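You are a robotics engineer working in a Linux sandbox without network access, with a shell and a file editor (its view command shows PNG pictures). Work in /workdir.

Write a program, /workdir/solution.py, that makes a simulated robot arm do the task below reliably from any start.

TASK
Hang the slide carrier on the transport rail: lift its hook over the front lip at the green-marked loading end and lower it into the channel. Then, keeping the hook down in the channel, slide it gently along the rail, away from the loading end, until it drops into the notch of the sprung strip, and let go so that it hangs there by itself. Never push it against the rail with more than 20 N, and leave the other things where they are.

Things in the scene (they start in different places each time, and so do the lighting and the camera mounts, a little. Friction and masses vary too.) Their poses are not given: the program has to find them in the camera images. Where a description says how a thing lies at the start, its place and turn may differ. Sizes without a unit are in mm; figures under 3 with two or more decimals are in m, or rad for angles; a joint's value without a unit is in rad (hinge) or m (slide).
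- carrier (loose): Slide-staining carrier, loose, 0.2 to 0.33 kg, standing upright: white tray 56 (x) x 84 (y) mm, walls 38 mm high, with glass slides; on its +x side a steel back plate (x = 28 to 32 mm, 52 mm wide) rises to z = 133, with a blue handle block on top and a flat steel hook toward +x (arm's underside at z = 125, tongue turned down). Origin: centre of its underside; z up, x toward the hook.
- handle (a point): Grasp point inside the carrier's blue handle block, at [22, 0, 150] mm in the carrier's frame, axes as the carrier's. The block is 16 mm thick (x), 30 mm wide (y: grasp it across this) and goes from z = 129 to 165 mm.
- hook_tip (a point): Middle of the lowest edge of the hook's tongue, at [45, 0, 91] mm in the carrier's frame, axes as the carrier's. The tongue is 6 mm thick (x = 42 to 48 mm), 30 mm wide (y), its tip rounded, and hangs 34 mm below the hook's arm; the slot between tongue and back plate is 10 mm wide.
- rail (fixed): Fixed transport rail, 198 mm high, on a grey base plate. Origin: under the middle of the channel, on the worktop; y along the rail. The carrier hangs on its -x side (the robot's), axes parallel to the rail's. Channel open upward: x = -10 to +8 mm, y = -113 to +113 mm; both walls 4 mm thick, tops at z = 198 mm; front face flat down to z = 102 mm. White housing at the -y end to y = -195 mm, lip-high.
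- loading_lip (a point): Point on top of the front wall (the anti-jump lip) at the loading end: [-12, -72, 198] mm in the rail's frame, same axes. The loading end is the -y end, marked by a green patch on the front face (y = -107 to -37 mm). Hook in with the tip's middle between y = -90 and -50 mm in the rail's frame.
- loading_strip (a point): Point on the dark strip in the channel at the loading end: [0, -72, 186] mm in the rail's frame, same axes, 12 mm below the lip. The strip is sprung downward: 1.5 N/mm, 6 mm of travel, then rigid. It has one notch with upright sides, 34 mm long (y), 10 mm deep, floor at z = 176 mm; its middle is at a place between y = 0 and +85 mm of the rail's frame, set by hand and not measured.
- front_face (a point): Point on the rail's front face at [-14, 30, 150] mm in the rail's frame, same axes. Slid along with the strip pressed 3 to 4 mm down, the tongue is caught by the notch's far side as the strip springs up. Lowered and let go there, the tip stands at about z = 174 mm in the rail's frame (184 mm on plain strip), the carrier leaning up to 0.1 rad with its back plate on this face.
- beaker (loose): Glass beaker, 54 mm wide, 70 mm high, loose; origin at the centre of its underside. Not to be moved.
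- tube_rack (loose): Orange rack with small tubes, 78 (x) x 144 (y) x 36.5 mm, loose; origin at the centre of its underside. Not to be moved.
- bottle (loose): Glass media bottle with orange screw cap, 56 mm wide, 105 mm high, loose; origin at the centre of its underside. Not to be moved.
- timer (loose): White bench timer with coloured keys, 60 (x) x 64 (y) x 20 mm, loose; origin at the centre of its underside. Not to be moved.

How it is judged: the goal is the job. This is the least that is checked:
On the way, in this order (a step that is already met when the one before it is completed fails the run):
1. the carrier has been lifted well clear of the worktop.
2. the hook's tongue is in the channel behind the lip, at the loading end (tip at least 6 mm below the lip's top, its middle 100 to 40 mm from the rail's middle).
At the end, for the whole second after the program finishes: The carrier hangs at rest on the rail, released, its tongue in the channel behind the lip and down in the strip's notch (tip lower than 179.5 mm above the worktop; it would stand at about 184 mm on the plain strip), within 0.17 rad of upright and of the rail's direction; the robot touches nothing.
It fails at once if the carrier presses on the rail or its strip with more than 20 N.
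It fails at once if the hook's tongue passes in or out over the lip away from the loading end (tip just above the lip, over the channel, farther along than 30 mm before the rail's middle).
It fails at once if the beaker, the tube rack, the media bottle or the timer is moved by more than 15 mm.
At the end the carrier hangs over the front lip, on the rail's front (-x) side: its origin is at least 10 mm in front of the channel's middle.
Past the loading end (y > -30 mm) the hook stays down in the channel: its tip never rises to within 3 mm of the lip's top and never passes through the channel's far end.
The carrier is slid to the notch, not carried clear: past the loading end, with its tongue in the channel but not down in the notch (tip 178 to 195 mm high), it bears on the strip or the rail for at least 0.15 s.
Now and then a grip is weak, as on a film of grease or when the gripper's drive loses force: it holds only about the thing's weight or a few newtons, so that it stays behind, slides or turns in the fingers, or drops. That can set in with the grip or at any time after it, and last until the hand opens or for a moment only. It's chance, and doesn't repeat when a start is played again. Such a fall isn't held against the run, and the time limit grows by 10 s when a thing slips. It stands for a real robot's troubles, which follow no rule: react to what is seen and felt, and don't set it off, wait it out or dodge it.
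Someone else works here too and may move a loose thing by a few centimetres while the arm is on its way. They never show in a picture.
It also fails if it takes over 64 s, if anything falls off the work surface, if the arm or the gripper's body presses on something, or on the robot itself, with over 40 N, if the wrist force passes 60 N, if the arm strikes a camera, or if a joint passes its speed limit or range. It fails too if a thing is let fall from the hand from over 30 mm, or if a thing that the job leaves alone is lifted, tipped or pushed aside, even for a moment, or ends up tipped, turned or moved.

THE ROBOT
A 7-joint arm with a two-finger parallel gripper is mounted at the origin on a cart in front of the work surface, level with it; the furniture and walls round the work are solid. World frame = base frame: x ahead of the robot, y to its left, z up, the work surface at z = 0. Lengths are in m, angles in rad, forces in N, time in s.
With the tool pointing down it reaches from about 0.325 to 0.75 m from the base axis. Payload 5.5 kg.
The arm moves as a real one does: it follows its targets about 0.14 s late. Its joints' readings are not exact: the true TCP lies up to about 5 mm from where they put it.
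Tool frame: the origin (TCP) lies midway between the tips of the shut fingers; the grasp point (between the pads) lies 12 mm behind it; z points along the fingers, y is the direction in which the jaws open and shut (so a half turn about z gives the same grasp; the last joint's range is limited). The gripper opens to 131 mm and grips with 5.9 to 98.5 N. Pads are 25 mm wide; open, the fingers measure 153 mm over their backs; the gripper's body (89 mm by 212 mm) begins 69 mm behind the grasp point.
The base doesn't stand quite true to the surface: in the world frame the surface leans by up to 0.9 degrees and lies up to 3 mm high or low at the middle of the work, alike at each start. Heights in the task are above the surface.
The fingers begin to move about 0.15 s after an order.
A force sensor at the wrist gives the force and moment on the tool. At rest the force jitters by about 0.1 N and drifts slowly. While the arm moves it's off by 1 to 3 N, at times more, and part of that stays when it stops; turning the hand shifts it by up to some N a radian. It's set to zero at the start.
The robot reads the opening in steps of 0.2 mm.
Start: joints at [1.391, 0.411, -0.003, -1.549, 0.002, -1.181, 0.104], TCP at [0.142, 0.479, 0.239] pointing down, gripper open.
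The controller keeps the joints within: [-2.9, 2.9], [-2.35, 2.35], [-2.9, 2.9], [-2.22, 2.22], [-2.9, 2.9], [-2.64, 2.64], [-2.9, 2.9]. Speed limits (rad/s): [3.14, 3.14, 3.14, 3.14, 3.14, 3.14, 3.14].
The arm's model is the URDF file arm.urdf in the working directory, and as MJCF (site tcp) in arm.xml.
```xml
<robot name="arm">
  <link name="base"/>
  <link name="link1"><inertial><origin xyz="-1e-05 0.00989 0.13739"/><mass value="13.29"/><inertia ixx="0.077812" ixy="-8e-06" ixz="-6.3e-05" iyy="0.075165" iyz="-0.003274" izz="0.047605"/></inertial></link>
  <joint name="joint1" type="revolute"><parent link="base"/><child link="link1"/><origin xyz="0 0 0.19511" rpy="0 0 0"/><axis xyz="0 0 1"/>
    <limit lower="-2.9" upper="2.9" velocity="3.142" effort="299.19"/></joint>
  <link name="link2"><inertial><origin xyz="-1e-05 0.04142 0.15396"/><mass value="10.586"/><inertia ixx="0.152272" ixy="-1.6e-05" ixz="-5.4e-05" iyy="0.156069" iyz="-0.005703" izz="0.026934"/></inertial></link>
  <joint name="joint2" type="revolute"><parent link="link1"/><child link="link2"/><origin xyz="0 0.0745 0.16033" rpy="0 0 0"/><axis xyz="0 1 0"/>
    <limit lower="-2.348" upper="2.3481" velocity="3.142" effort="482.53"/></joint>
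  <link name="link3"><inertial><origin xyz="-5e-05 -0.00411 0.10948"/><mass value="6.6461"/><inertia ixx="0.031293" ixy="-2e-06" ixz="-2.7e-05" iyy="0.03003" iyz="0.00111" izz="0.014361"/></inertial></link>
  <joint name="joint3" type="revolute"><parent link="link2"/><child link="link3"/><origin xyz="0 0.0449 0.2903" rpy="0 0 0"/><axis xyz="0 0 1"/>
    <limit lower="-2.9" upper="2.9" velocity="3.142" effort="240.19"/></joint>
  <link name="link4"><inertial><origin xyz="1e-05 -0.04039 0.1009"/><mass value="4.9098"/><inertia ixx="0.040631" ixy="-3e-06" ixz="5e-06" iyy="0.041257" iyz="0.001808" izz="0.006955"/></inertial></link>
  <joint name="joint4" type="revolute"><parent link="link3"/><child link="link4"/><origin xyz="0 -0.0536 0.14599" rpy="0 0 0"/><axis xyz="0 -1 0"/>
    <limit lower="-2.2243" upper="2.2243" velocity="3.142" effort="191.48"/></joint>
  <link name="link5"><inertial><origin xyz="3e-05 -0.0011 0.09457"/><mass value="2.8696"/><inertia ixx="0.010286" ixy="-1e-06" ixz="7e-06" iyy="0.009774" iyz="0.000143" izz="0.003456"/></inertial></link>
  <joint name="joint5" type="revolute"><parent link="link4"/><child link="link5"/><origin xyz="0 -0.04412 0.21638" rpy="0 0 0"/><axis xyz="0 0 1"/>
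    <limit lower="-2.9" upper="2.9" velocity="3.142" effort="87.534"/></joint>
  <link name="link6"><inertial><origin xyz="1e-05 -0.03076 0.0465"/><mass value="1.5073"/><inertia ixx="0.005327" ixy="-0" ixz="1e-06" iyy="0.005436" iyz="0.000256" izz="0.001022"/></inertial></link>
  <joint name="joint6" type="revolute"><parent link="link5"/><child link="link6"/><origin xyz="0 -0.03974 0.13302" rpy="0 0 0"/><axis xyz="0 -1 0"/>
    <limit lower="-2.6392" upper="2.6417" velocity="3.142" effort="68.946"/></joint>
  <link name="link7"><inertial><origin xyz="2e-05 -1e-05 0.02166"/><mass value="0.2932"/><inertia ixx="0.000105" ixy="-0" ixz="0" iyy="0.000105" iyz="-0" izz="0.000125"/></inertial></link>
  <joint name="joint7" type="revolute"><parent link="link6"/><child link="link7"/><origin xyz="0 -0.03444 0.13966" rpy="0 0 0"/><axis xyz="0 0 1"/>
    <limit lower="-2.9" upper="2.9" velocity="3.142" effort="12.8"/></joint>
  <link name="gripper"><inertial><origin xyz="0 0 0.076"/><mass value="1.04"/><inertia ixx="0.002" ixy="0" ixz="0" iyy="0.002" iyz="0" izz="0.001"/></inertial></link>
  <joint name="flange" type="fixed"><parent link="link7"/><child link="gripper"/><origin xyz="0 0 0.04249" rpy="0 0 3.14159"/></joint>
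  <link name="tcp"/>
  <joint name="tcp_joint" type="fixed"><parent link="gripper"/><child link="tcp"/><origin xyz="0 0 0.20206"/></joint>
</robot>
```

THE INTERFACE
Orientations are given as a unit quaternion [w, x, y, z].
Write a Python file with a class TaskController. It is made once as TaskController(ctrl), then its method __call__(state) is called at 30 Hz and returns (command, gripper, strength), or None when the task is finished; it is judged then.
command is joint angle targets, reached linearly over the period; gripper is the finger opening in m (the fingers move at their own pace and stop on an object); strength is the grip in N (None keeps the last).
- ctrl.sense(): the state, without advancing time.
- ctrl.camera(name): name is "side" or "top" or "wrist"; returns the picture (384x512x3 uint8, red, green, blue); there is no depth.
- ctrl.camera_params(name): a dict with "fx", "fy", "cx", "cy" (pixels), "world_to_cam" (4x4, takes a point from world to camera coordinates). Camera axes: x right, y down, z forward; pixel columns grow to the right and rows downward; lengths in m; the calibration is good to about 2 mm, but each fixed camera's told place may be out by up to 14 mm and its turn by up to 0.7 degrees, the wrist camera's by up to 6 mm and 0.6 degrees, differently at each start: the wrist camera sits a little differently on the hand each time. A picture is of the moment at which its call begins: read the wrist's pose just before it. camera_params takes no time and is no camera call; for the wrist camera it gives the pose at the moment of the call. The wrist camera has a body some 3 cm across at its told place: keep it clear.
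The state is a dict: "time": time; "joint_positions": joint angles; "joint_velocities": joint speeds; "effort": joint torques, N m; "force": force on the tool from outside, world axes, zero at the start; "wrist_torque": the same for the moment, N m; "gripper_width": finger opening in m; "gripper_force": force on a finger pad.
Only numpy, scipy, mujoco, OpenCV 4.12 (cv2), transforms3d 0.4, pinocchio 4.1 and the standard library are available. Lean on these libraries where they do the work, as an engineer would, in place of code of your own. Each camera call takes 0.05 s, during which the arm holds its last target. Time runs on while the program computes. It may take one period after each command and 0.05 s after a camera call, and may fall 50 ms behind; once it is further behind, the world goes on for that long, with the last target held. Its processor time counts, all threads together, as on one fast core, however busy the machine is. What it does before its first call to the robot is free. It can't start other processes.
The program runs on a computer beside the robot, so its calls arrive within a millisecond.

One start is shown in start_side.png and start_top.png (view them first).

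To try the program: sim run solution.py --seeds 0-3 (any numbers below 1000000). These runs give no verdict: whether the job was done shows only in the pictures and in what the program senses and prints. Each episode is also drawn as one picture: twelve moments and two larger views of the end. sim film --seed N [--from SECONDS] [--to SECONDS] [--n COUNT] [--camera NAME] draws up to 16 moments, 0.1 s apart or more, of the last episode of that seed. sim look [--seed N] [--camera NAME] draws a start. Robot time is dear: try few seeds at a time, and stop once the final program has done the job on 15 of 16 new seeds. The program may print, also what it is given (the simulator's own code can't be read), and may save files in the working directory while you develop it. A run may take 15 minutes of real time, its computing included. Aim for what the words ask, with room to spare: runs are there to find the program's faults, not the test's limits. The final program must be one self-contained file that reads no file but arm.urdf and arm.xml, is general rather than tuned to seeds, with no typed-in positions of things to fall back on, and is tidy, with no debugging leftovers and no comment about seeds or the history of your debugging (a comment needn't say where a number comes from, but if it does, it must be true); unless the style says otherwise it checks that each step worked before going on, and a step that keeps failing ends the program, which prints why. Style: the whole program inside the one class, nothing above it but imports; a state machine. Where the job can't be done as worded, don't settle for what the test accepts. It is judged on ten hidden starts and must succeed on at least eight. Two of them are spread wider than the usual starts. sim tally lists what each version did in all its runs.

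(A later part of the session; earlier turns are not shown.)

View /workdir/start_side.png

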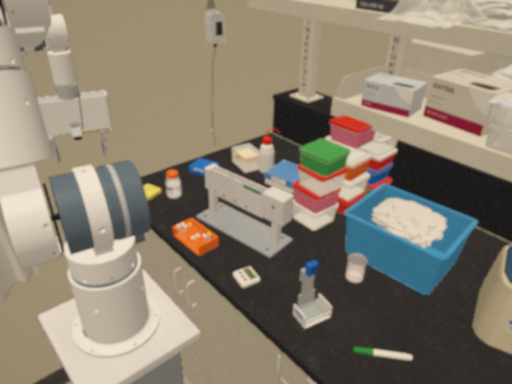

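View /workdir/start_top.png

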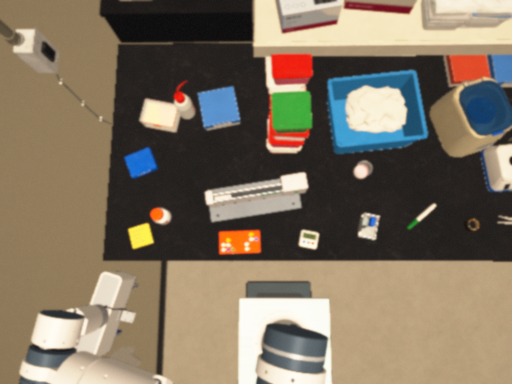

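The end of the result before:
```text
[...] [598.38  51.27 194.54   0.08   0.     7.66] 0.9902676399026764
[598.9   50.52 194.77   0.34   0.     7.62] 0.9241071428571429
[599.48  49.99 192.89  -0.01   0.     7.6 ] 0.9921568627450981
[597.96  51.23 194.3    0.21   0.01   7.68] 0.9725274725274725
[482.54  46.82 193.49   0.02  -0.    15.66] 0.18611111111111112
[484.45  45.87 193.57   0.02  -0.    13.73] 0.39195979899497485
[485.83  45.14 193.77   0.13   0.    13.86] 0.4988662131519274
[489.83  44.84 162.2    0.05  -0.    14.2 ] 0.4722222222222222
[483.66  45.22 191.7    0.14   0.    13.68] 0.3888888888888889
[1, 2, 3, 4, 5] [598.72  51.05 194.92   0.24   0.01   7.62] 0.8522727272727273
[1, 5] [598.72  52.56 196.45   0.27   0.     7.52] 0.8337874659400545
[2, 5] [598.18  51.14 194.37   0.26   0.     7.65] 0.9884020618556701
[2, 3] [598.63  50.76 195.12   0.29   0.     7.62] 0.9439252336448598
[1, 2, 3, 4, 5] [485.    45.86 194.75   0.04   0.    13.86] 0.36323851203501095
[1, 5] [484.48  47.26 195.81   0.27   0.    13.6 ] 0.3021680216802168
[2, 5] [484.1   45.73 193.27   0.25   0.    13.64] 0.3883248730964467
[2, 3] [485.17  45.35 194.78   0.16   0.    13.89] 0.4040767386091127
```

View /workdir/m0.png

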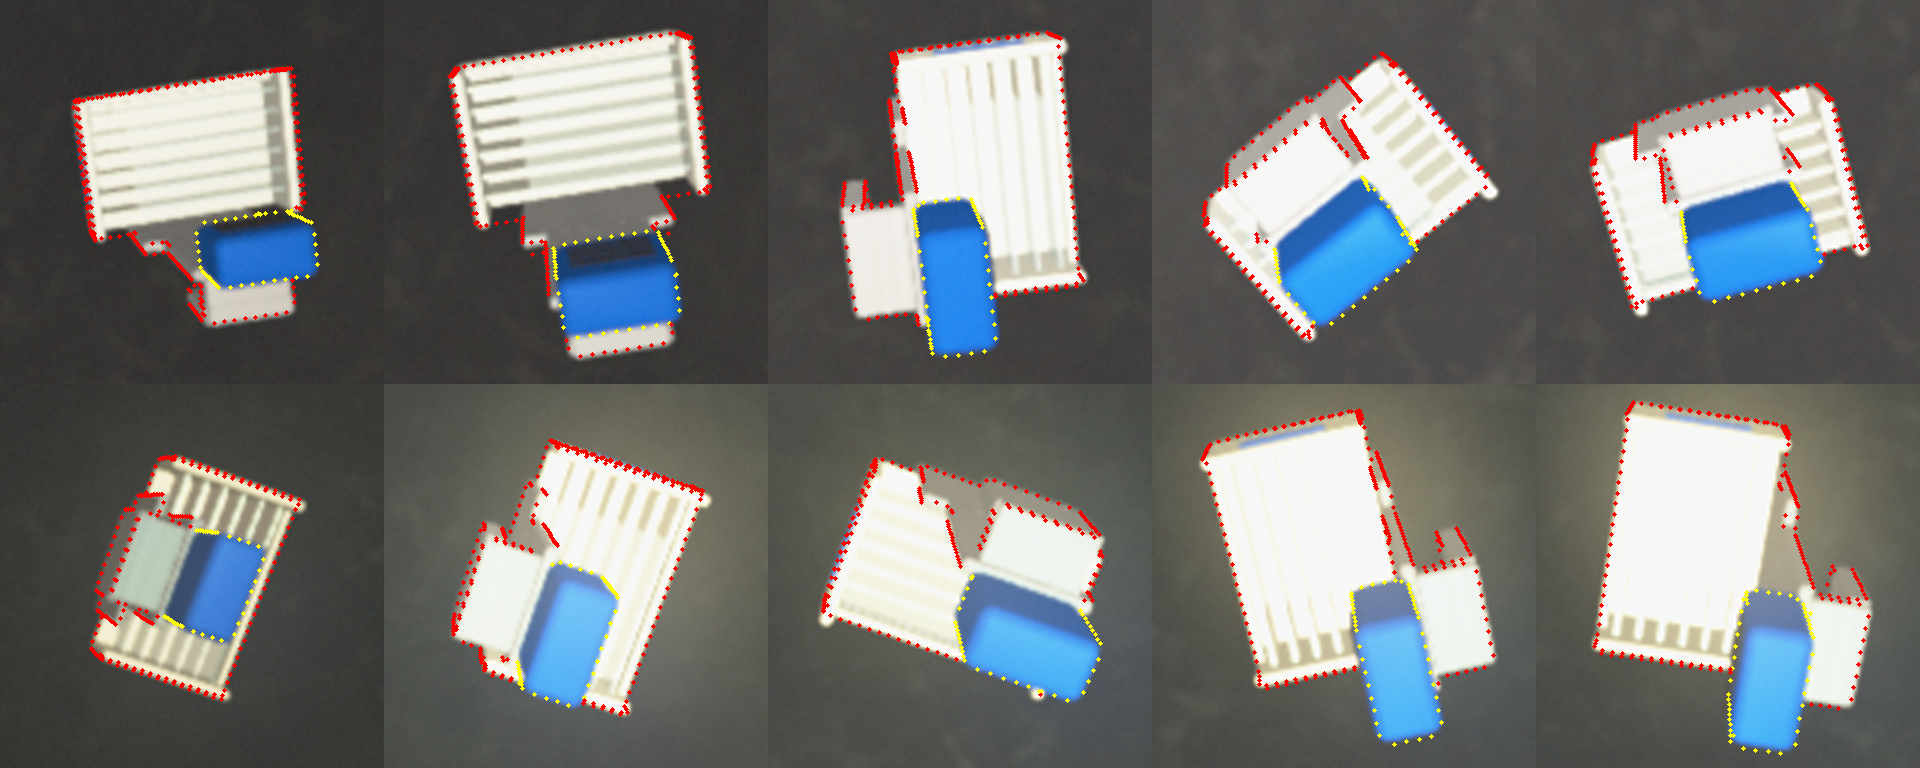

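```bash
cd /workdir; cat > solution.py <<'E'
import itertools
from collections import Counter, deque

import cv2
import mujoco
import numpy as np
from scipy.spatial.transform import Rotation


class TaskController:
    """Hangs the slide carrier on the transport rail and slides it into the notch.

    A state machine: each state is a generator that yields once per control period and returns
    the name of the next state. Poses are 4x4 matrices; units are m, rad, N and s unless noted.
    """

    PERIOD = 1 / 30
    MAX_VISITS = 6

    # Shapes for the vision, as boxes: (x0, x1, y0, y1, z0, z1 in mm, material).
    BLUE, WHITE, STEEL = range(3)
    CARRIER_BOXES = [
        (14.5, 29.5, -14.5, 14.5, 129, 165, BLUE),  # handle
        (28, 32, -26, 26, 0, 70, STEEL),  # back plate
        (28, 32, -18, 18, 70, 133, STEEL),  # its neck
        (32, 48, -15, 15, 125, 129, STEEL),  # hook arm
        (42, 48, -15, 15, 91, 125, STEEL),  # tongue
        (-28, 28, -42.5, -39, 0, 38, WHITE),  # tray walls
        (-28, 28, 39, 42.5, 0, 38, WHITE),
        (-28, 28, -42.5, 42.5, 0, 28, WHITE),  # slides
    ]
    RAIL_TOPS = [
        (-14, -10, -113, 113, 197.9, 198, STEEL),  # front lip
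        (8, 12, -113, 113, 197.9, 198, STEEL),  # back wall
        (-15.5, 37, -194.5, -113, 197.9, 198, STEEL),  # housing
        (-17, 23, 113, 135, 197.9, 198, STEEL),  # end cap
    ]

    # Points in the carrier's frame.
    HANDLE = np.array([0.022, 0, 0.150])
    TIP = np.array([0.045, 0, 0.091])
    GRASP_TCP = np.array([0.022, 0, 0.139])

    # Places of the hook's tip in the rail's frame.
    LIP_Z, STRIP_Z, NOTCH_Z = 0.198, 0.186, 0.176
    CHANNEL_X = -0.004  # the lip is then in the middle of the hook's slot
    LOADING_Y = -0.068
    NOTCH_FROM_Y, NOTCH_TO_Y = -0.012, 0.094

    STRIP_STIFFNESS = 1500
    SLIDE_FORCE = 5.5
    GRIP_FORCE = 70
    WIDE_OPEN, AJAR = 0.131, 0.075

    def __init__(self, ctrl):
        cv2.setNumThreads(1)
        self.arm = mujoco.MjModel.from_xml_path("arm.xml")
        self.arm_data = mujoco.MjData(self.arm)
        self.q_low, self.q_high = self.arm.jnt_range.T + [[0.06], [-0.06]]
        self.q_high[3] = -0.2  # keeps the elbow up and bent
        self.carrier_shape = self.make_shape(self.CARRIER_BOXES)
        self.rail_shape = self.make_shape(self.RAIL_TOPS)
        self.grasp_pose = self.hand_pose(self.GRASP_TCP, 0)

        self.ctrl = ctrl
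        self.sensed = ctrl.sense()
        self.q = np.array(self.sensed["joint_positions"])
        self.opening, self.strength = self.WIDE_OPEN, self.GRIP_FORCE
        self.forces = deque(maxlen=6)
        self.force_zero = np.zeros(3)

        self.mount = np.eye(4)  # the true hand in the frame that the wrist camera's calibration assumes
        self.rail = None  # in the world
        self.carrier = None  # in the world, when last seen let go
        self.held = None  # the carrier in the tool frame, None while the hand is empty
        self.held_at_first = None
        self.strip_level = self.STRIP_Z  # tip height at which the unloaded strip was felt

        self.visits = Counter()
        self.steps = None
        self.enter("survey")

    def __call__(self, state):
        self.sensed = state
        self.forces.append(np.array(state["force"]))
        if self.held is not None and state["gripper_width"] < 0.022:
            self.enter(self.because("the carrier has left the fingers", "recover"))
        while self.steps is not None:
            try:
                next(self.steps)
                return self.q.copy(), self.opening, self.strength
            except StopIteration as finished:
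                self.enter(finished.value)
        return None

    def enter(self, name):
        """Starts the named state; None ends the program."""
        self.visits[name] += 1
        if name is not None and self.visits[name] > self.MAX_VISITS:
            name = self.because(f"giving up: '{name}' was tried {self.MAX_VISITS} times", None)
        self.steps = None if name is None else getattr(self, "state_" + name)()

    def because(self, reason, next_state):
        print(f"{self.sensed['time']:5.1f} s: {reason}")
        return next_state

    # ------------------------------------------------------------------ states

    def state_survey(self):
        """Finds the rail and the carrier roughly, from the overhead camera."""
        yield from self.wait(0.1)
        view = self.take_view("top")
        self.rail, score = self.search_rail(view, self.pose([0.55, 0, 0]), (0.3, 0.4), 0.003, 1.0, 0.05)
        if score < 0.45:
            return self.because("the rail is not to be seen from above", "survey")
        guesses = self.search_carrier(view, [np.eye(4)])
        if not guesses:
            return self.because("the carrier is not to be seen from above", "survey")
        self.carrier = guesses[0]
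        return "measure_rail"

    def state_measure_rail(self):
        """Calibrates the wrist camera on the finger pads and measures the rail from two places."""
        yield from self.travel(self.rail @ self.hand_pose([-0.05, -0.005, 0.32], 0), settle=0.3)
        if not self.calibrate_mount():
            return self.because("the finger pads are not where the wrist camera should see them", "measure_rail")
        views = [self.take_view("wrist")]
        self.rail, _ = self.search_rail(views[0], self.rail, (0.05, 0.05), 0.001, 0.1, 0.02)
        yield from self.travel(self.rail @ self.hand_pose([-0.05, -0.06, 0.26], 0), settle=0.3)
        views.append(self.take_view("wrist"))
        self.rail, quality = self.fit(self.rail_shape, views, self.rail, [0.01, 0.01, 0.005, 0.008, 0.001, 0.05],
                                      [0, 0, self.LIP_Z])
        if quality < 0.6:
            return self.because("the rail's outline does not match the pictures", "measure_rail")
        return "locate"

    def state_locate(self):
        """Looks at the carrier from just above its handle."""
        self.opening = self.WIDE_OPEN
        above = self.hand_pose(self.apply(self.carrier, self.HANDLE), self.yaw(self.carrier))
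        above[2, 3] = max(above[2, 3] + 0.09, 0.24)
        yield from self.travel(above, settle=0.3)
        if not self.spot_carrier():
            return self.because("the carrier is not under the hand", "search")
        return "grasp"

    def state_search(self):
        """Swings the arm clear and looks for the carrier from above."""
        hand = self.commanded()
        hand[2, 3] = 0.32
        yield from self.travel(hand)
        yield from self.travel(self.hand_pose([0.25, 0.42, 0.32], 1.0), settle=0.2)
        guesses = self.search_carrier(self.take_view("top"), [np.eye(4)])
        if not guesses:
            return self.because("the carrier is not to be seen from above", "search")
        self.carrier = guesses[0]
        return "locate"

    def state_grasp(self):
        """Closes in on the handle, looking again at each stop, and grips it."""
        yield from self.travel(self.carrier @ self.pose([0, 0, 0.05]) @ self.grasp_pose, settle=0.25)
        expected = self.carrier
        if not self.spot_carrier():
            return self.because("lost sight of the carrier", "locate")
        if self.misfit(expected, self.carrier) > 0.012:
            return self.because("the carrier is not where it was", "grasp")
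        self.opening = self.AJAR
        self.tare()
        clear = yield from self.glide(self.carrier @ self.grasp_pose, 0.08, max_force=10, settle=0.3)
        if clear:
            expected = self.carrier
            clear = self.track_carrier() and self.misfit(expected, self.carrier) < 0.008
        if not clear:
            yield from self.back_off()
            return self.because("the handle is not between the fingers", "locate")
        if self.misfit(self.actual() @ np.linalg.inv(self.grasp_pose), self.carrier) > 0.0015:
            yield from self.glide(self.carrier @ self.grasp_pose, 0.03, settle=0.2)
        self.tare()
        yield from self.close_fingers(self.GRIP_FORCE)
        self.held = np.linalg.inv(self.grasp_pose)
        if abs(self.sensed["gripper_width"] - 0.030) > 0.004 or not self.track_held():
            return self.because("the grip missed the handle", "recover")
        self.held_at_first = self.held
        return "resume" if self.is_hooked(self.carrier) else "lift"

    def state_lift(self):
        """Lifts the carrier, checking just off the worktop that it comes along."""
        start = self.commanded()
        yield from self.glide(self.pose([0, 0, 0.02]) @ start, 0.04, settle=0.2)
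        if not self.track_held() or self.has_slipped():
            self.tare()
            yield from self.glide(start, 0.025, max_force=4)
            return self.because("the carrier slips in the fingers; gripping anew", "recover")
        return "carry"

    def state_carry(self):
        """Takes the carrier round the rail's housing to a place in front of the loading end."""
        height = self.LIP_Z + 0.016
        raised = self.commanded()
        raised[2, 3] += height - self.tip()[2]
        yield from self.travel(raised, pace=0.5)
        route = [self.hand_for_tip([-0.05, self.LOADING_Y, height])]
        here = self.apply(np.linalg.inv(self.rail), self.commanded()[:3, 3])
        if here[0] > -0.09 and here[1] < -0.195:
            route.insert(0, self.hand_for_tip([-0.075, min(here[1], -0.27) if here[0] > 0.06 else -0.25, height]))
        yield from self.travel(*route, pace=0.6, settle=0.3)
        return "hook"

    def state_hook(self):
        """Passes the tongue over the lip at the loading end and lowers it onto the strip."""
        if not self.track_held(and_rail=True):
            return self.because("cannot make out the carrier in the hand", "hook")
        above_lip = self.LIP_Z + 0.009
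        self.tare()
        clear = yield from self.glide(self.hand_for_tip([self.CHANNEL_X, self.LOADING_Y, above_lip]), 0.04,
                                      max_force=5, settle=0.3)
        if clear and self.track_held(and_rail=True):
            yield from self.glide(self.hand_for_tip([self.CHANNEL_X, self.LOADING_Y, above_lip - 0.004]), 0.02,
                                  settle=0.3)
            self.tare()
            level = yield from self.press_down(self.SLIDE_FORCE, self.STRIP_Z - 0.010)
            if level is not None and level < self.LIP_Z - 0.007 and self.track_held():
                if self.is_hooked(self.actual() @ self.held):
                    self.strip_level = level
                    return self.because("the carrier slipped; gripping anew", "release") if self.has_slipped() else "slide"
        yield from self.glide(self.pose([0, 0, above_lip + 0.006 - self.tip()[2]]) @ self.commanded(), 0.03)
        yield from self.glide(self.hand_for_tip([-0.03, self.LOADING_Y, above_lip + 0.006]), 0.04, settle=0.3)
        return self.because("the tongue did not go into the channel", "hook")

    def state_resume(self):
        """Straightens a carrier that was gripped while hanging and presses it onto the strip again."""
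        _, y, z = self.tip()
        yield from self.glide(self.hand_for_tip([self.CHANNEL_X, y, z + 0.004]), 0.01, max_force=10, settle=0.4)
        self.tare()
        level = yield from self.press_down(self.SLIDE_FORCE, self.NOTCH_Z - 0.008)
        if level is None or level < self.strip_level - 0.005:
            return "release"
        return "slide"

    def state_slide(self):
        """Slides along the rail under force control until the strip springs up or the notch catches."""
        start = self.commanded()
        start_tip = self.tip(start)
        shift = np.zeros(3)
        speed = 0
        while True:
            y = start_tip[1] + shift[1]
            if y > self.NOTCH_TO_Y:
                yield from self.wait(0.3)
                return self.because("reached the rail's end without feeling the notch", "seat")
            side, along, up = self.force()
            sprung = y > self.NOTCH_FROM_Y and self.force(3)[2] < 0.35 * self.SLIDE_FORCE
            if sprung or along < -7.5:
                yield from self.halt()
                return "seat"
            speed += np.clip((0.028 if y < self.NOTCH_FROM_Y - 0.005 else 0.012) - speed, -0.002, 0.002)
            yielding = np.sign(side) * max(abs(side) - 1.0, 0) * 0.0008
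            pressing = (up - self.SLIDE_FORCE) * 0.0006
            shift += self.PERIOD * np.array([yielding, speed, pressing])
            shift[[0, 2]] = np.clip(shift[[0, 2]], [-0.005, -0.006], [0.005, 0.004])
            self.aim(self.pose(self.rail[:3, :3] @ shift) @ start)
            yield

    def state_seat(self):
        """Eases off the notch's far side and lowers the tongue to the notch's floor."""
        yield from self.wait(0.25)
        for _ in range(3):
            if self.force(3)[1] > -2:
                break
            yield from self.glide(self.pose(-0.001 * self.rail[:3, 1]) @ self.commanded(), 0.01, settle=0.2)
        level = yield from self.press_down(3.0, self.NOTCH_Z - 0.008)
        if level is not None and level > self.strip_level - 0.005:
            if self.tip()[1] > self.NOTCH_TO_Y - 0.002:
                return self.because("giving up: no notch was felt along the whole strip", None)
            yield from self.press_down(self.SLIDE_FORCE, self.STRIP_Z - 0.010)
            return self.because("that was not the notch", "slide")
        return "release"

    def state_release(self):
        """Lets go and checks by eye where the carrier hangs."""
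        self.carrier = self.actual() @ self.held
        yield from self.let_go()
        if not self.spot_carrier():
            return self.because("the carrier is not on the rail", "search")
        tip = self.apply(np.linalg.inv(self.rail) @ self.carrier, self.TIP)
        if self.is_hooked(self.carrier) and tip[1] > self.NOTCH_FROM_Y and tip[2] < 0.1795:
            return self.because(f"done: the carrier hangs in the notch, tip at {np.round(1000 * tip, 1)} mm", None)
        return self.because(f"the carrier is not in the notch, tip at {np.round(1000 * tip, 1)} mm", "grasp")

    def state_recover(self):
        """Opens the hand after a failed grip and goes to look where the carrier is now."""
        self.carrier = self.actual() @ self.held
        yield from self.halt()
        yield from self.let_go()
        return "grasp" if self.spot_carrier() else self.because("the carrier is not under the hand", "search")

    # ------------------------------------------------------------------ hand and force

    def close_fingers(self, strength):
        self.opening, self.strength = 0.0, strength
        widths = deque(maxlen=5)
        yield from self.wait(0.25)
        for _ in range(75):
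            widths.append(self.sensed["gripper_width"])
            if len(widths) == widths.maxlen and np.ptp(widths) < 0.0003:
                return
            yield

    def let_go(self):
        self.held = None
        self.opening = self.WIDE_OPEN if self.actual()[2, 3] > self.LIP_Z + 0.015 else self.AJAR
        for _ in range(45):
            if self.sensed["gripper_width"] > 0.06:
                break
            yield
        yield from self.back_off()

    def back_off(self):
        yield from self.travel(self.pose([0, 0, 0.055]) @ self.commanded(), settle=0.3)
        self.opening = self.WIDE_OPEN

    def tare(self):
        self.force_zero = np.mean(list(self.forces)[-4:], axis=0)

    def force(self, samples=2):
        """The force on the tool since the last tare, in the rail's axes."""
        return (np.mean(list(self.forces)[-samples:], axis=0) - self.force_zero) @ self.rail[:3, :3]

    def press_down(self, wanted, lowest):
        """Lowers the tip until it bears with the wanted force; returns the unloaded support's height, if any."""
        hand = self.commanded()
        steady = 0
        for _ in range(150):
            side, _, up = self.force()
            steady = steady + 1 if abs(up - wanted) < 0.8 else 0
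            if steady >= 5:
                return self.tip()[2] + self.force(4)[2] / self.STRIP_STIFFNESS
            if self.tip()[2] < lowest:
                break
            velocity = [np.sign(side) * max(abs(side) - 1.5, 0) * 0.001, 0, np.clip((up - wanted) * 0.0022, -0.012, 0.012)]
            hand[:3, 3] += self.PERIOD * self.rail[:3, :3] @ velocity
            self.aim(hand)
            yield
        return None

    def tip(self, hand=None):
        """The held carrier's hook tip in the rail's frame."""
        hand = self.actual() if hand is None else hand
        return self.apply(np.linalg.inv(self.rail) @ hand @ self.held, self.TIP)

    def hand_for_tip(self, place):
        """The hand pose that holds the carrier square to the rail with its tip at a place in the rail's frame."""
        return self.rail @ self.pose(place - self.TIP) @ np.linalg.inv(self.held)

    def is_hooked(self, carrier):
        x, y, z = self.apply(np.linalg.inv(self.rail) @ carrier, self.TIP)
        return -0.011 < x < 0.009 and abs(y) < 0.113 and 0.16 < z < self.LIP_Z - 0.005

    def has_slipped(self):
        change = np.linalg.inv(self.held_at_first) @ self.held
        return self.misfit(self.held_at_first, self.held) > 0.004 or self.angle(change) > 0.05

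    def misfit(self, a, b):
        """How far apart the handle is in two poses of the carrier."""
        return np.linalg.norm(self.apply(a, self.HANDLE) - self.apply(b, self.HANDLE))

    # ------------------------------------------------------------------ motion

    def forward(self, q):
        self.arm_data.qpos[:] = q
        mujoco.mj_kinematics(self.arm, self.arm_data)
        hand = np.eye(4)
        hand[:3, :3], hand[:3, 3] = self.arm_data.site_xmat[0].reshape(3, 3), self.arm_data.site_xpos[0]
        return hand

    def commanded(self):
        return self.forward(self.q)

    def actual(self):
        return self.forward(self.sensed["joint_positions"])

    def inverse(self, goal, q, rounds=60):
        """Damped least squares within the joint ranges; returns the joints and whether they meet the goal."""
        jacobian = np.zeros((6, 7))
        for _ in range(rounds):
            hand = self.forward(q)
            error = np.r_[goal[:3, 3] - hand[:3, 3], cv2.Rodrigues(goal[:3, :3] @ hand[:3, :3].T)[0].ravel()]
            if np.linalg.norm(error) < 1e-5:
                break
            mujoco.mj_comPos(self.arm, self.arm_data)
            mujoco.mj_jacSite(self.arm, self.arm_data, jacobian[:3], jacobian[3:], 0)
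            freedom = np.array([1, 1, 0.03, 1, 0.3, 1, 1])
            for _ in range(2):
                weighted = jacobian * freedom
                step = weighted.T @ np.linalg.solve(weighted @ jacobian.T + 1e-6 * np.eye(6), error)
                freedom = freedom * ~(((q >= self.q_high) & (step > 0)) | ((q <= self.q_low) & (step < 0)))
            q = np.clip(q + step * min(1, 0.2 / (np.abs(step).max() + 1e-12)), self.q_low, self.q_high)
        return q, np.linalg.norm(error) < 1e-3

    def posture(self, goal, previous):
        """Elbow-up joints for a hand pose, which is drawn towards the base if it is out of reach."""
        goal = goal.copy()
        bearing = np.arctan2(goal[1, 3], goal[0, 3])
        turn = (bearing - self.yaw(goal) + np.pi) % (2 * np.pi) - np.pi
        if abs(turn) > np.pi - 0.25 and turn * previous[6] < -4:
            turn -= 2 * np.pi * np.sign(turn)
        guess = np.clip([bearing, 0.5, 0, -1.3, 0, -1.35, turn], self.q_low, self.q_high)
        for _ in range(15):
            q, reached = self.inverse(goal, guess)
            if reached:
                return q
            goal[:2, 3] *= 0.985 if np.hypot(*goal[:2, 3]) > 0.5 else 1.03
        return previous

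    def aim(self, goal):
        """Sets this period's joint targets for a hand pose close to the last one."""
        q, _ = self.inverse(goal, self.q, rounds=5)
        self.q = self.q + (q - self.q) * min(1, 1.5 * self.PERIOD / (np.abs(q - self.q).max() + 1e-12))

    def wait(self, seconds):
        for _ in range(round(seconds / self.PERIOD)):
            yield

    def ramp(self, seconds):
        """Minimum-jerk progress from 0 to 1, one value for each period."""
        u = np.linspace(0, 1, int(seconds / self.PERIOD) + 2)[1:]
        return u ** 3 * (10 - 15 * u + 6 * u ** 2)

    def travel(self, *route, pace=1.0, settle=0.0):
        """Moves in joint space through the given hand poses."""
        for goal in route:
            start, end = self.q, self.posture(goal, self.q)
            effort = np.max(np.abs(end - start) / [1, 1, 1, 1.3, 1.3, 1.3, 1.6])
            seconds = max(0.3, 1.4 * effort / pace, 1.3 * np.sqrt(effort / pace))
            for progress in self.ramp(seconds):
                self.q = start + progress * (end - start)
                yield
        yield from self.wait(settle)

    def glide(self, goal, speed, max_force=np.inf, settle=0.0):
        """Moves the hand in a straight line; stops and returns False if it meets more than max_force."""
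        start = self.commanded()
        shift = goal[:3, 3] - start[:3, 3]
        turn = Rotation.from_matrix(start[:3, :3].T @ goal[:3, :3]).as_rotvec()
        for progress in self.ramp(max(0.25, np.linalg.norm(shift) / speed, np.linalg.norm(turn) / 0.3)):
            if np.linalg.norm(self.force()) > max_force:
                yield from self.halt()
                return False
            self.aim(self.pose(progress * shift) @ start @ self.pose(turn=progress * turn))
            yield
        yield from self.wait(settle)
        return True

    def halt(self):
        """Takes back the lead that the targets have over the arm."""
        goal = np.array(self.sensed["joint_positions"]) + 0.04 * np.array(self.sensed["joint_velocities"])
        steps = int(np.abs(goal - self.q).max() / 0.015) + 1
        for q in np.linspace(self.q, goal, steps + 1)[1:]:
            self.q = q
            yield

    # ------------------------------------------------------------------ looking for things

    def take_view(self, camera):
        params = self.ctrl.camera_params(camera)
        state = self.ctrl.sense()
        image = self.ctrl.camera(camera)
        return self.make_view(image, params, state if camera == "wrist" else None)

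    def make_view(self, image, params, state):
        """A picture with its camera model; state is the robot's state for a wrist picture, else None."""
        red, green, blue = cv2.split(image.astype(np.float32))
        view = {
            "lens": np.array([[params["fx"], 0, params["cx"]], [0, params["fy"], params["cy"]], [0, 0, 1]]),
            "from_world": np.array(params["world_to_cam"]),
            "blue": np.clip(blue - red, 0, 110),
            "grey": green,
            "white": np.minimum(np.minimum(red, green), blue),
            "handle": (blue - red > 45) & (blue - green > 0.42 * (blue - red)),
            "hidden": np.zeros(image.shape[:2], np.uint8),
        }
        if state is not None:
            hand = view["hand"] = self.forward(state["joint_positions"])
            view["from_world"] = view["from_world"] @ hand @ self.mount @ np.linalg.inv(hand)
            half = 500 * state["gripper_width"]
            for side in (-1, 1):
                finger = [(x * wide, side * (half + y), z) for x in (-1, 1) for wide, y, z in
                          ((14, -1, 2), (14, 12, 2), (16, -1, -52), (22, 25, -75))]
                self.paint(view["hidden"], self.project(view, self.apply(hand, np.array(finger) / 1000)))
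            view["hidden"][288:] = 1  # the gripper's body
        return view

    def calibrate_mount(self):
        """Measures how the wrist camera sits on the hand from where it sees the open fingers' pads."""
        view = self.take_view("wrist")
        view["hidden"][:288] = 0
        half = 500 * self.sensed["gripper_width"]
        pads = self.make_shape([(-11.5, 11.5, y, y + 3, -48, 0, self.BLUE) for y in (half, -half - 3)])
        eye = np.linalg.inv(view["from_world"] @ view["hand"])[:3, 3]
        seen, quality = self.fit(pads, [view], view["hand"], [0.004] * 3 + [0.006] * 3, eye, (18, 12, 8, 4, 3, 3))
        if quality > 0.6:
            self.mount = self.mount @ np.linalg.inv(view["hand"]) @ seen
        return quality > 0.6

    def search_rail(self, view, around, span, cell, yaw_span, yaw_step):
        """Matches the rail's top faces over places and turns round a pose; returns the best pose and its score."""
        low, high = np.array([-0.028, -0.207]), np.array([0.049, 0.147])
        template = np.full(np.round((high - low) * 1000).astype(int), 0.35, np.float32)
        for x0, x1, y0, y1, shade in [(-10, 8, -113, 80, 0.2)] + [(*box[:4], 1) for box in self.RAIL_TOPS]:
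            (i0, j0), (i1, j1) = np.round(np.array([[x0, y0], [x1, y1]]) - 1000 * low).astype(int)
            template[i0:i1, j0:j1] = shade
        template = cv2.resize(template, None, fx=0.001 / cell, fy=0.001 / cell, interpolation=cv2.INTER_AREA)
        corner = low - span + cell / 2
        grid = np.array([[0, cell, corner[0]], [cell, 0, corner[1]], [0, 0, self.LIP_Z], [0, 0, 1]])
        size = tuple(np.round((high - low + 2 * np.array(span)) / cell).astype(int)[::-1])
        best = (around, -1)
        for yaw in np.arange(-yaw_span, yaw_span + 1e-9, yaw_step):
            frame = around @ self.pose(turn=[0, 0, yaw])
            plan = cv2.warpPerspective(view["white"], view["lens"] @ (view["from_world"] @ frame)[:3] @ grid, size,
                                       flags=cv2.INTER_LINEAR | cv2.WARP_INVERSE_MAP, borderValue=50)
            plan[::2, ::2] += 10  # keeps the correlation defined where the picture is flat
            _, score, _, (j, i) = cv2.minMaxLoc(cv2.matchTemplate(plan, template, cv2.TM_CCOEFF_NORMED))
            if score > best[1]:
                best = (frame @ self.pose([i * cell - span[0], j * cell - span[1], 0]), score)
        return best

    def handle_blobs(self, view):
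        """Centres and areas, in pixels, of the patches that have the handle's colour."""
        mask = (view["handle"] & (view["hidden"] == 0)).astype(np.uint8)
        _, _, stats, centres = cv2.connectedComponentsWithStats(mask)
        return list(zip(centres[1:], stats[1:, cv2.CC_STAT_AREA]))

    def place_handle(self, view, pixel, area, height):
        """Where a handle seen at a pixel is if it is at the given height; None if the size does not fit."""
        camera = np.linalg.inv(view["from_world"])
        ray = camera[:3, :3] @ np.linalg.solve(view["lens"], [*pixel, 1])
        depth = (height - camera[2, 3]) / ray[2]
        fits = depth > 0 and 200e-6 < area * (depth / view["lens"][0, 0]) ** 2 < 2200e-6
        return camera[:3, 3] + depth * ray if fits else None

    def search_carrier(self, view, rests):
        """Poses of the carrier on the worktop, best first, by overlap of its silhouette with the picture."""
        light = view["white"] > np.percentile(view["white"], 25) + 50
        guesses = []
        for (pixel, area), rest in itertools.product(self.handle_blobs(view), rests):
            centre = self.apply(rest, self.HANDLE - [0, 0, 0.003])
            place = self.place_handle(view, pixel, area, centre[2])
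            if place is None:
                continue
            for yaw in np.arange(0, 2 * np.pi, np.pi / 18):
                carrier = self.pose(place, [0, 0, yaw]) @ self.pose(-centre) @ rest
                guesses.append((self.overlap(view, light, carrier), carrier))
        return [carrier for score, carrier in sorted(guesses, key=lambda guess: -guess[0]) if score > 0.35]

    def overlap(self, view, light, carrier):
        corners = self.project(view, self.apply(carrier, self.carrier_shape["corners"]))
        margin = int(0.1 * np.ptp(corners, axis=(0, 1)).max()) + 1
        x0, y0 = np.maximum(corners.min((0, 1)).astype(int) - margin, 0)
        x1, y1 = np.maximum(corners.max((0, 1)).astype(int) + margin, 0)
        window = np.s_[y0:y1, x0:x1]
        shown = view["hidden"][window] == 0
        if not shown.any():
            return 0
        drawn = np.zeros(shown.shape, np.uint8)
        for box, kind in zip(corners[::-1], self.carrier_shape["kind"][::-1]):
            self.paint(drawn, box - [x0, y0], 2 if kind == self.BLUE else 1)
        near = shown & (cv2.dilate(drawn, np.ones((2 * margin + 1,) * 2, np.uint8)) > 0)
        ratios = [np.count_nonzero(near & model & seen) / (np.count_nonzero(near & (model | seen)) + 1)
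                  for model, seen in ((drawn == 1, light[window]), (drawn == 2, view["handle"][window]))]
        return 0.7 * ratios[0] + 0.3 * ratios[1]

    def spot_carrier(self):
        """Finds the free carrier in a wrist picture, on the worktop or on the rail."""
        view = self.take_view("wrist")
        fits = []
        for pixel, area in self.handle_blobs(view):
            place = self.place_handle(view, pixel, area, self.apply(self.rail, [0, 0, 0.236])[2])
            if place is not None:
                x, y, _ = self.apply(np.linalg.inv(self.rail), place)
                if abs(x + 0.03) < 0.02 and abs(y) < 0.11:
                    fits += self.fit_hanging(view, y)
        if not any(quality > 0.5 for _, quality in fits):
            fits = [self.fit(self.carrier_shape, [view], guess, [0.02, 0.02, 0.004, 0.008, 0.008, 0.3], self.HANDLE,
                             (10, 8, 5, 3, 3)) for guess in self.search_carrier(view, [np.eye(4)])[:3]]
        carrier, quality = max(fits, key=lambda fit: fit[1], default=(None, 0))
        if quality > 0.5:
            self.carrier = carrier
        return quality > 0.5

    def fit_hanging(self, view, y):
        self.track_rail(view)
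        guesses = [self.rail @ self.pose([self.CHANNEL_X, y, z], [0, -0.06, 0]) @ self.pose(-self.TIP)
                   for z in (0.174, 0.184)]
        return [self.fit(self.carrier_shape, [view], guess, [0.003, 0.01, 0.01, 0.03, 0.03, 0.03], self.TIP)
                for guess in guesses]

    def track_carrier(self):
        """Refines the pose of the free carrier, which is close to where it was last seen."""
        self.carrier, quality = self.fit(self.carrier_shape, [self.take_view("wrist")], self.carrier,
                                         [0.005, 0.005, 0.002, 0.003, 0.003, 0.03], self.HANDLE)
        return quality > 0.45

    def track_held(self, and_rail=False):
        """Measures how the carrier sits in the fingers, in which it can slide and swing."""
        view = self.take_view("wrist")
        sigma = [0.005, 0.001, 0.008, 0.004, 0.08, 0.004]
        carrier, quality = self.fit(self.carrier_shape, [view], view["hand"] @ self.held, sigma, self.HANDLE)
        if quality < 0.65:
            for drop, swing in itertools.product((0, 0.008, 0.016), (0.05, -0.07, -0.16)):
                moved = self.pose(self.HANDLE - [0, 0, drop], [0, swing, 0]) @ self.pose(-self.HANDLE)
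                other = self.fit(self.carrier_shape, [view], view["hand"] @ self.held @ moved, sigma, self.HANDLE)
                if other[1] > quality + 0.03:
                    carrier, quality = other
        if quality < 0.45:
            return False
        self.held = np.linalg.inv(view["hand"]) @ carrier
        if and_rail:
            for box in self.carrier_shape["corners"]:
                self.paint(view["hidden"], self.project(view, self.apply(carrier, box)))
            self.track_rail(view)
        return True

    def track_rail(self, view):
        """Refines the rail's place as seen from here, which takes out the arm's local error."""
        rail, quality = self.fit(self.rail_shape, [view], self.rail, [0.003, 0.003, 0.001, 0.001, 0.0005, 0.002],
                                 [0, 0, self.LIP_Z], (5, 4, 3))
        if quality > 0.5:
            self.rail = rail

    # ------------------------------------------------------------------ fitting box shapes to edges

    @staticmethod
    def make_shape(boxes):
        """Boxes with points sampled along their edges."""
        boxes = np.array(boxes, float)
        low, high = boxes[:, 0:6:2] / 1000, boxes[:, 1:6:2] / 1000
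        corners = low[:, None] + np.array(list(itertools.product((0, 1), repeat=3))) * (high - low)[:, None]
        points, directions = [], []
        for box, (i, j) in itertools.product(corners, itertools.combinations(range(8), 2)):
            length = np.linalg.norm(box[j] - box[i])
            if i ^ j in (1, 2, 4) and length > 0.007:
                direction = (box[j] - box[i]) / length
                for along in np.linspace(0.003, length - 0.003, min(int(length / 0.004), 30) + 1):
                    points.append(box[i] + along * direction)
                    directions.append(direction)
        return {"low": low, "high": high, "kind": boxes[:, 6].astype(int), "corners": corners,
                "points": np.array(points), "directions": np.array(directions)}

    @staticmethod
    def cast(shape, eye, rays):
        """For each ray: how far along it the first box is hit, that box, and the axis of the face hit."""
        rays = rays[:, None] + 1e-12
        a, b = (shape["low"] - eye) / rays, (shape["high"] - eye) / rays
        entries = np.minimum(a, b)
        depth = entries.max(2)
        depth[depth > np.maximum(a, b).min(2)] = np.inf
        ray, box = np.arange(len(rays)), depth.argmin(1)
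        return depth[ray, box], box, entries[ray, box].argmax(1)

    def outline(self, shape, view, pose):
        """Edge points that should show, their pixels, normals from bright (or blue) to dark, and which are blue."""
        camera = np.linalg.inv(view["from_world"] @ pose)
        eye = camera[:3, 3]
        visible = self.cast(shape, eye, shape["points"] - eye)[0] > 0.997
        points = shape["points"][visible]
        pixels = self.project(view, self.apply(pose, points))
        tangents = self.project(view, self.apply(pose, points + 0.001 * shape["directions"][visible])) - pixels
        normals = tangents[:, ::-1] * [1, -1] / np.linalg.norm(tangents, axis=1, keepdims=True)
        up = np.abs(pose[2, :3]).argmax()
        blue, shade = [], []
        for offset in (-1.5, 1.5):
            beside = np.c_[pixels + offset * normals, np.ones(len(pixels))]
            depth, box, axis = self.cast(shape, eye, beside @ (camera[:3, :3] @ np.linalg.inv(view["lens"])).T)
            kind = np.where(np.isfinite(depth), shape["kind"][box], -1)
            blue.append((kind == self.BLUE).astype(int))
            shade.append(np.select([kind == self.WHITE, kind == self.STEEL], [2, 1 + (axis == up)], 0))
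        is_blue = blue[0] != blue[1]
        sign = np.where(is_blue, blue[0] - blue[1], np.sign(shade[0] - shade[1]))
        limit = np.array(view["hidden"].shape[::-1]) - 5
        column, row = np.clip(pixels, 0, limit).round().astype(int).T
        keep = (sign != 0) & ((pixels > 4) & (pixels < limit)).all(1) & (view["hidden"][row, column] == 0)
        return points[keep], pixels[keep], (normals * sign[:, None])[keep], is_blue[keep]

    @staticmethod
    def find_edges(view, pixels, normals, is_blue, reach):
        """Offsets along the normals to the nearest strong edges, and whether there is one."""
        offsets = np.arange(-reach - 1, reach + 1.1, 0.5)
        grid = (pixels[:, None] + offsets[:, None] * normals[:, None]).astype(np.float32)
        blue, grey = (cv2.remap(view[name], grid, None, cv2.INTER_LINEAR, borderMode=cv2.BORDER_REPLICATE)
                      for name in ("blue", "grey"))
        profile = np.where(is_blue[:, None], blue, grey)
        fall, offsets = profile[:, :-4] - profile[:, 4:], offsets[2:-2]
        best = (fall * np.exp(-0.5 * (offsets / reach) ** 2)).argmax(1)
        peak = fall[np.arange(len(best)), best]
        weight = np.maximum(fall - 0.5 * peak[:, None], 0) * (np.abs(offsets - offsets[best, None]) <= 1.5)
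        return weight @ offsets / (weight.sum(1) + 1e-9), peak > 18

    def fit(self, shape, views, guess, sigma, pivot, reaches=(8, 6, 4, 3, 3)):
        """Fits a pose to edges in pictures; returns it and the share of edge points that agree.

        sigma says how far the pose may shift along, and turn about, the guess's axes through the pivot.
        """
        to_pivot = self.pose(pivot)
        from_pivot = np.linalg.inv(to_pivot)
        prior = np.diag(1 / np.square(sigma))
        change = np.zeros(6)
        for reach in reaches:
            pose, *nudged = [guess @ to_pivot @ self.pose(c[:3], c[3:]) @ from_pivot
                             for c in [change, *(change + 1e-5 * np.eye(6))]]
            rows = []
            for view in views:
                points, pixels, normals, is_blue = self.outline(shape, view, pose)
                if len(points) < 20:
                    return guess, 0.0
                slopes = [((self.project(view, self.apply(p, points)) - pixels) * normals).sum(1) / 1e-5 for p in nudged]
                rows.append((np.transpose(slopes), *self.find_edges(view, pixels, normals, is_blue, reach)))
            jacobian, offsets, found = map(np.concatenate, zip(*rows))
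            step = np.zeros(6)
            for scale in (reach, reach / 2, reach / 4):
                weighted = jacobian.T * (0.3 * found / (1 + ((offsets - jacobian @ step) / scale) ** 2))
                step = np.linalg.solve(weighted @ jacobian + prior, weighted @ offsets - prior @ change)
            change = change + step
        quality = np.mean(found & (np.abs(offsets - jacobian @ step) < 1.2))
        return guess @ to_pivot @ self.pose(change[:3], change[3:]) @ from_pivot, quality

    # ------------------------------------------------------------------ geometry

    @staticmethod
    def pose(place=(0, 0, 0), turn=(0, 0, 0)):
        matrix = np.eye(4)
        matrix[:3, :3], matrix[:3, 3] = cv2.Rodrigues(np.array(turn, float))[0], place
        return matrix

    def hand_pose(self, place, yaw):
        """The tool pointing down, its camera side facing along the given bearing."""
        return self.pose(place, [0, 0, yaw]) @ np.diag([1.0, -1.0, -1.0, 1.0])

    @staticmethod
    def apply(pose, points):
        return np.asarray(points) @ pose[:3, :3].T + pose[:3, 3]

    @staticmethod
    def yaw(pose):
        return np.arctan2(pose[1, 0], pose[0, 0])

    @staticmethod
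    def angle(pose):
        return Rotation.from_matrix(pose[:3, :3]).magnitude()

    def project(self, view, points):
        rays = self.apply(view["from_world"], points) @ view["lens"].T
        return rays[..., :2] / rays[..., 2:]

    @staticmethod
    def paint(mask, pixels, value=1):
        """Fills the convex hull of the pixels."""
        cv2.fillConvexPoly(mask, cv2.convexHull(np.round(8 * pixels).astype(np.int32)), value, shift=3)
E
cat > dev/wrap.py <<'E'


Base = TaskController
class TaskController(Base):
    def __init__(s, ctrl):
        s.L=[];s.V=[];s.F=[];s.name=None
        s.tag=int(abs(ctrl.camera_params('top')['world_to_cam'][1,3])*1e6)
        np.set_printoptions(precision=1,suppress=True,linewidth=160)
        super().__init__(ctrl)
    def enter(s,name):
        s.name=name
        extra=''
        if s.held is not None: extra=f"tip {s.tip()*1000} F {s.force()} held {s.sh(s.grasp_pose@s.held@s.pose(s.HANDLE))} lvl {s.strip_level*1000:.1f}"
        print(f"[{s.sensed['time']:.1f}] -> {name} {extra}");super().enter(name)
    def sh(s,T): return np.r_[T[:3,3]*1000,np.degrees(Rotation.from_matrix(T[:3,:3]).as_euler('xyz'))]
    def make_view(s,im,p,st):
        v=super().make_view(im,p,st);v['i']=len(s.V);s.V.append((im,p,st,s.mount.copy(),s.name,s.sensed['time']));return v
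    def fit(s,shape,views,*a,**k):
        T,q=super().fit(shape,views,*a,**k)
        s.F.append(('car' if shape is s.carrier_shape else 'rail' if shape is s.rail_shape else 'pad',views[-1]['i'],T,q));return T,q
    def __call__(s,st):
        r=super().__call__(st)
        s.L.append((st,s.q.copy(),s.name,s.force(1) if s.rail is not None else np.zeros(3),s.tip() if s.held is not None else np.zeros(3),s.rail))
        if r is None or len(s.L)%600==0:
            import pickle;pickle.dump((s.L,s.V,s.F),open(f'/workdir/data/r_{s.tag}.pkl','wb'))
            if r is None: print('tag',s.tag,'q',' '.join(f'{f[0][0]}{f[1]}:{f[3]:.2f}' for f in s.F))
        return r
E
cat > dev/off.py <<'E'
import sys;sys.path.insert(0,'.')
import numpy as np,cv2,pickle,glob,time
from scipy.spatial.transform import Rotation
from solution import TaskController
np.set_printoptions(precision=2,suppress=True,linewidth=170)
class C:
    def sense(s): return dict(time=0,joint_positions=np.array([1.391,0.411,-0.003,-1.549,0.002,-1.181,0.104]))
s=TaskController(C())
def sh(T): return np.r_[T[:3,3]*1000,np.degrees(Rotation.from_matrix(T[:3,:3]).as_euler('xyz'))]
def load(tag): return pickle.load(open(f'data/r_{tag}.pkl','rb'))
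def mk(V,i): s.mount=V[i][3];return s.make_view(*V[i][:3])
def overlay(V,F,i,S=2):
    v=mk(V,i);b=cv2.resize(V[i][0],None,fx=S,fy=S,interpolation=cv2.INTER_CUBIC)
    cs,_=cv2.findContours(v['hidden'],cv2.RETR_LIST,cv2.CHAIN_APPROX_SIMPLE);cv2.drawContours(b,[c*S for c in cs],-1,(0,255,0),1)
    for kind,shape in (('car',s.carrier_shape),('rail',s.rail_shape)):
        f=[f for f in F if f[1]==i and f[0]==kind]
        if f:
            f=max(f,key=lambda f:f[3])
            X,px,n,bl=s.outline(shape,v,f[2])
            for p,k in zip(px,bl): cv2.circle(b,tuple(np.int32((p+.5)*S)),1,(255,255,0) if k else (255,0,0),-1)
    return b
def sheet(tag,idx=None,crop=(60,300,130,450),S=2,cols=3):
    L,V,F=load(tag);o=[]
    for i in idx or range(len(V)):
        b=overlay(V,F,i,S)[crop[0]*S:crop[1]*S,crop[2]*S:crop[3]*S].copy();cv2.putText(b,f'{i} {V[i][4]} {V[i][5]:.1f}',(5,20),0,.6,(0,255,255),2);o.append(b)
    while len(o)%cols:o.append(o[0]*0)
    cv2.imwrite('m.png',np.vstack([np.hstack(o[i:i+cols]) for i in range(0,len(o),cols)])[...,::-1])
def trace(tag,t0,t1,k=2):
    L,V,F=load(tag)
    for st,q,n,f,tip,_ in L[::k]:
        if t0<=st['time']<=t1: print(f"{st['time']:.2f} {n}",f,tip*1000,f"w {st['gripper_width']*1000:.1f} g {st['gripper_force']:.1f}",st['wrist_torque'])
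E
cat > dev/t3.py <<'E'
from off import *
D=pickle.load(open(sorted(glob.glob('data/p0*'))[0],'rb'));p=D['top'][1];o=[]
for i in range(8,20):
    im=cv2.imread(f'pics/look_{i}.png')[...,::-1].copy();v=s.make_view(im,p,None)
    t=time.time();R,sc=s.search_rail(v,s.pose([.55,0,0]),(.3,.4),.003,1.,.05);t1=time.time();g=s.search_carrier(v,[np.eye(4)]);t2=time.time()
    light=v['white']>np.percentile(v['white'],25)+50
    print(sh(R)[[0,1,5]],round(sc,2),sh(g[0])[[0,1,5]],round(s.overlap(v,light,g[0]),2),len(g),round(t1-t,2),round(t2-t1,2),[a for c,a in s.handle_blobs(v)])
    b=cv2.resize(im,None,fx=3,fy=3,interpolation=cv2.INTER_CUBIC)
    for sp,T in((s.rail_shape,R),(s.carrier_shape,g[0])):
        for q in s.outline(sp,v,T)[1]: b[int(q[1]*3+1.5),int(q[0]*3+1.5)]=(255,0,0)
    o.append(b[450:780,540:1260])
cv2.imwrite('m.png',np.vstack([np.hstack(o[i:i+3]) for i in range(0,12,3)])[...,::-1])
for r in (.35,.45,.6,.7,.75):
  for yaw in (0,2.5,2.64,2.8):
    G=s.hand_pose([r*np.cos(-.5),r*np.sin(-.5),.24],yaw);t=time.time();q=s.posture(G,s.q);print(r,yaw,q,(s.forward(q)-G)[:3,3]*1000,round(time.time()-t,3))
E
python3 dev/t3.py
```

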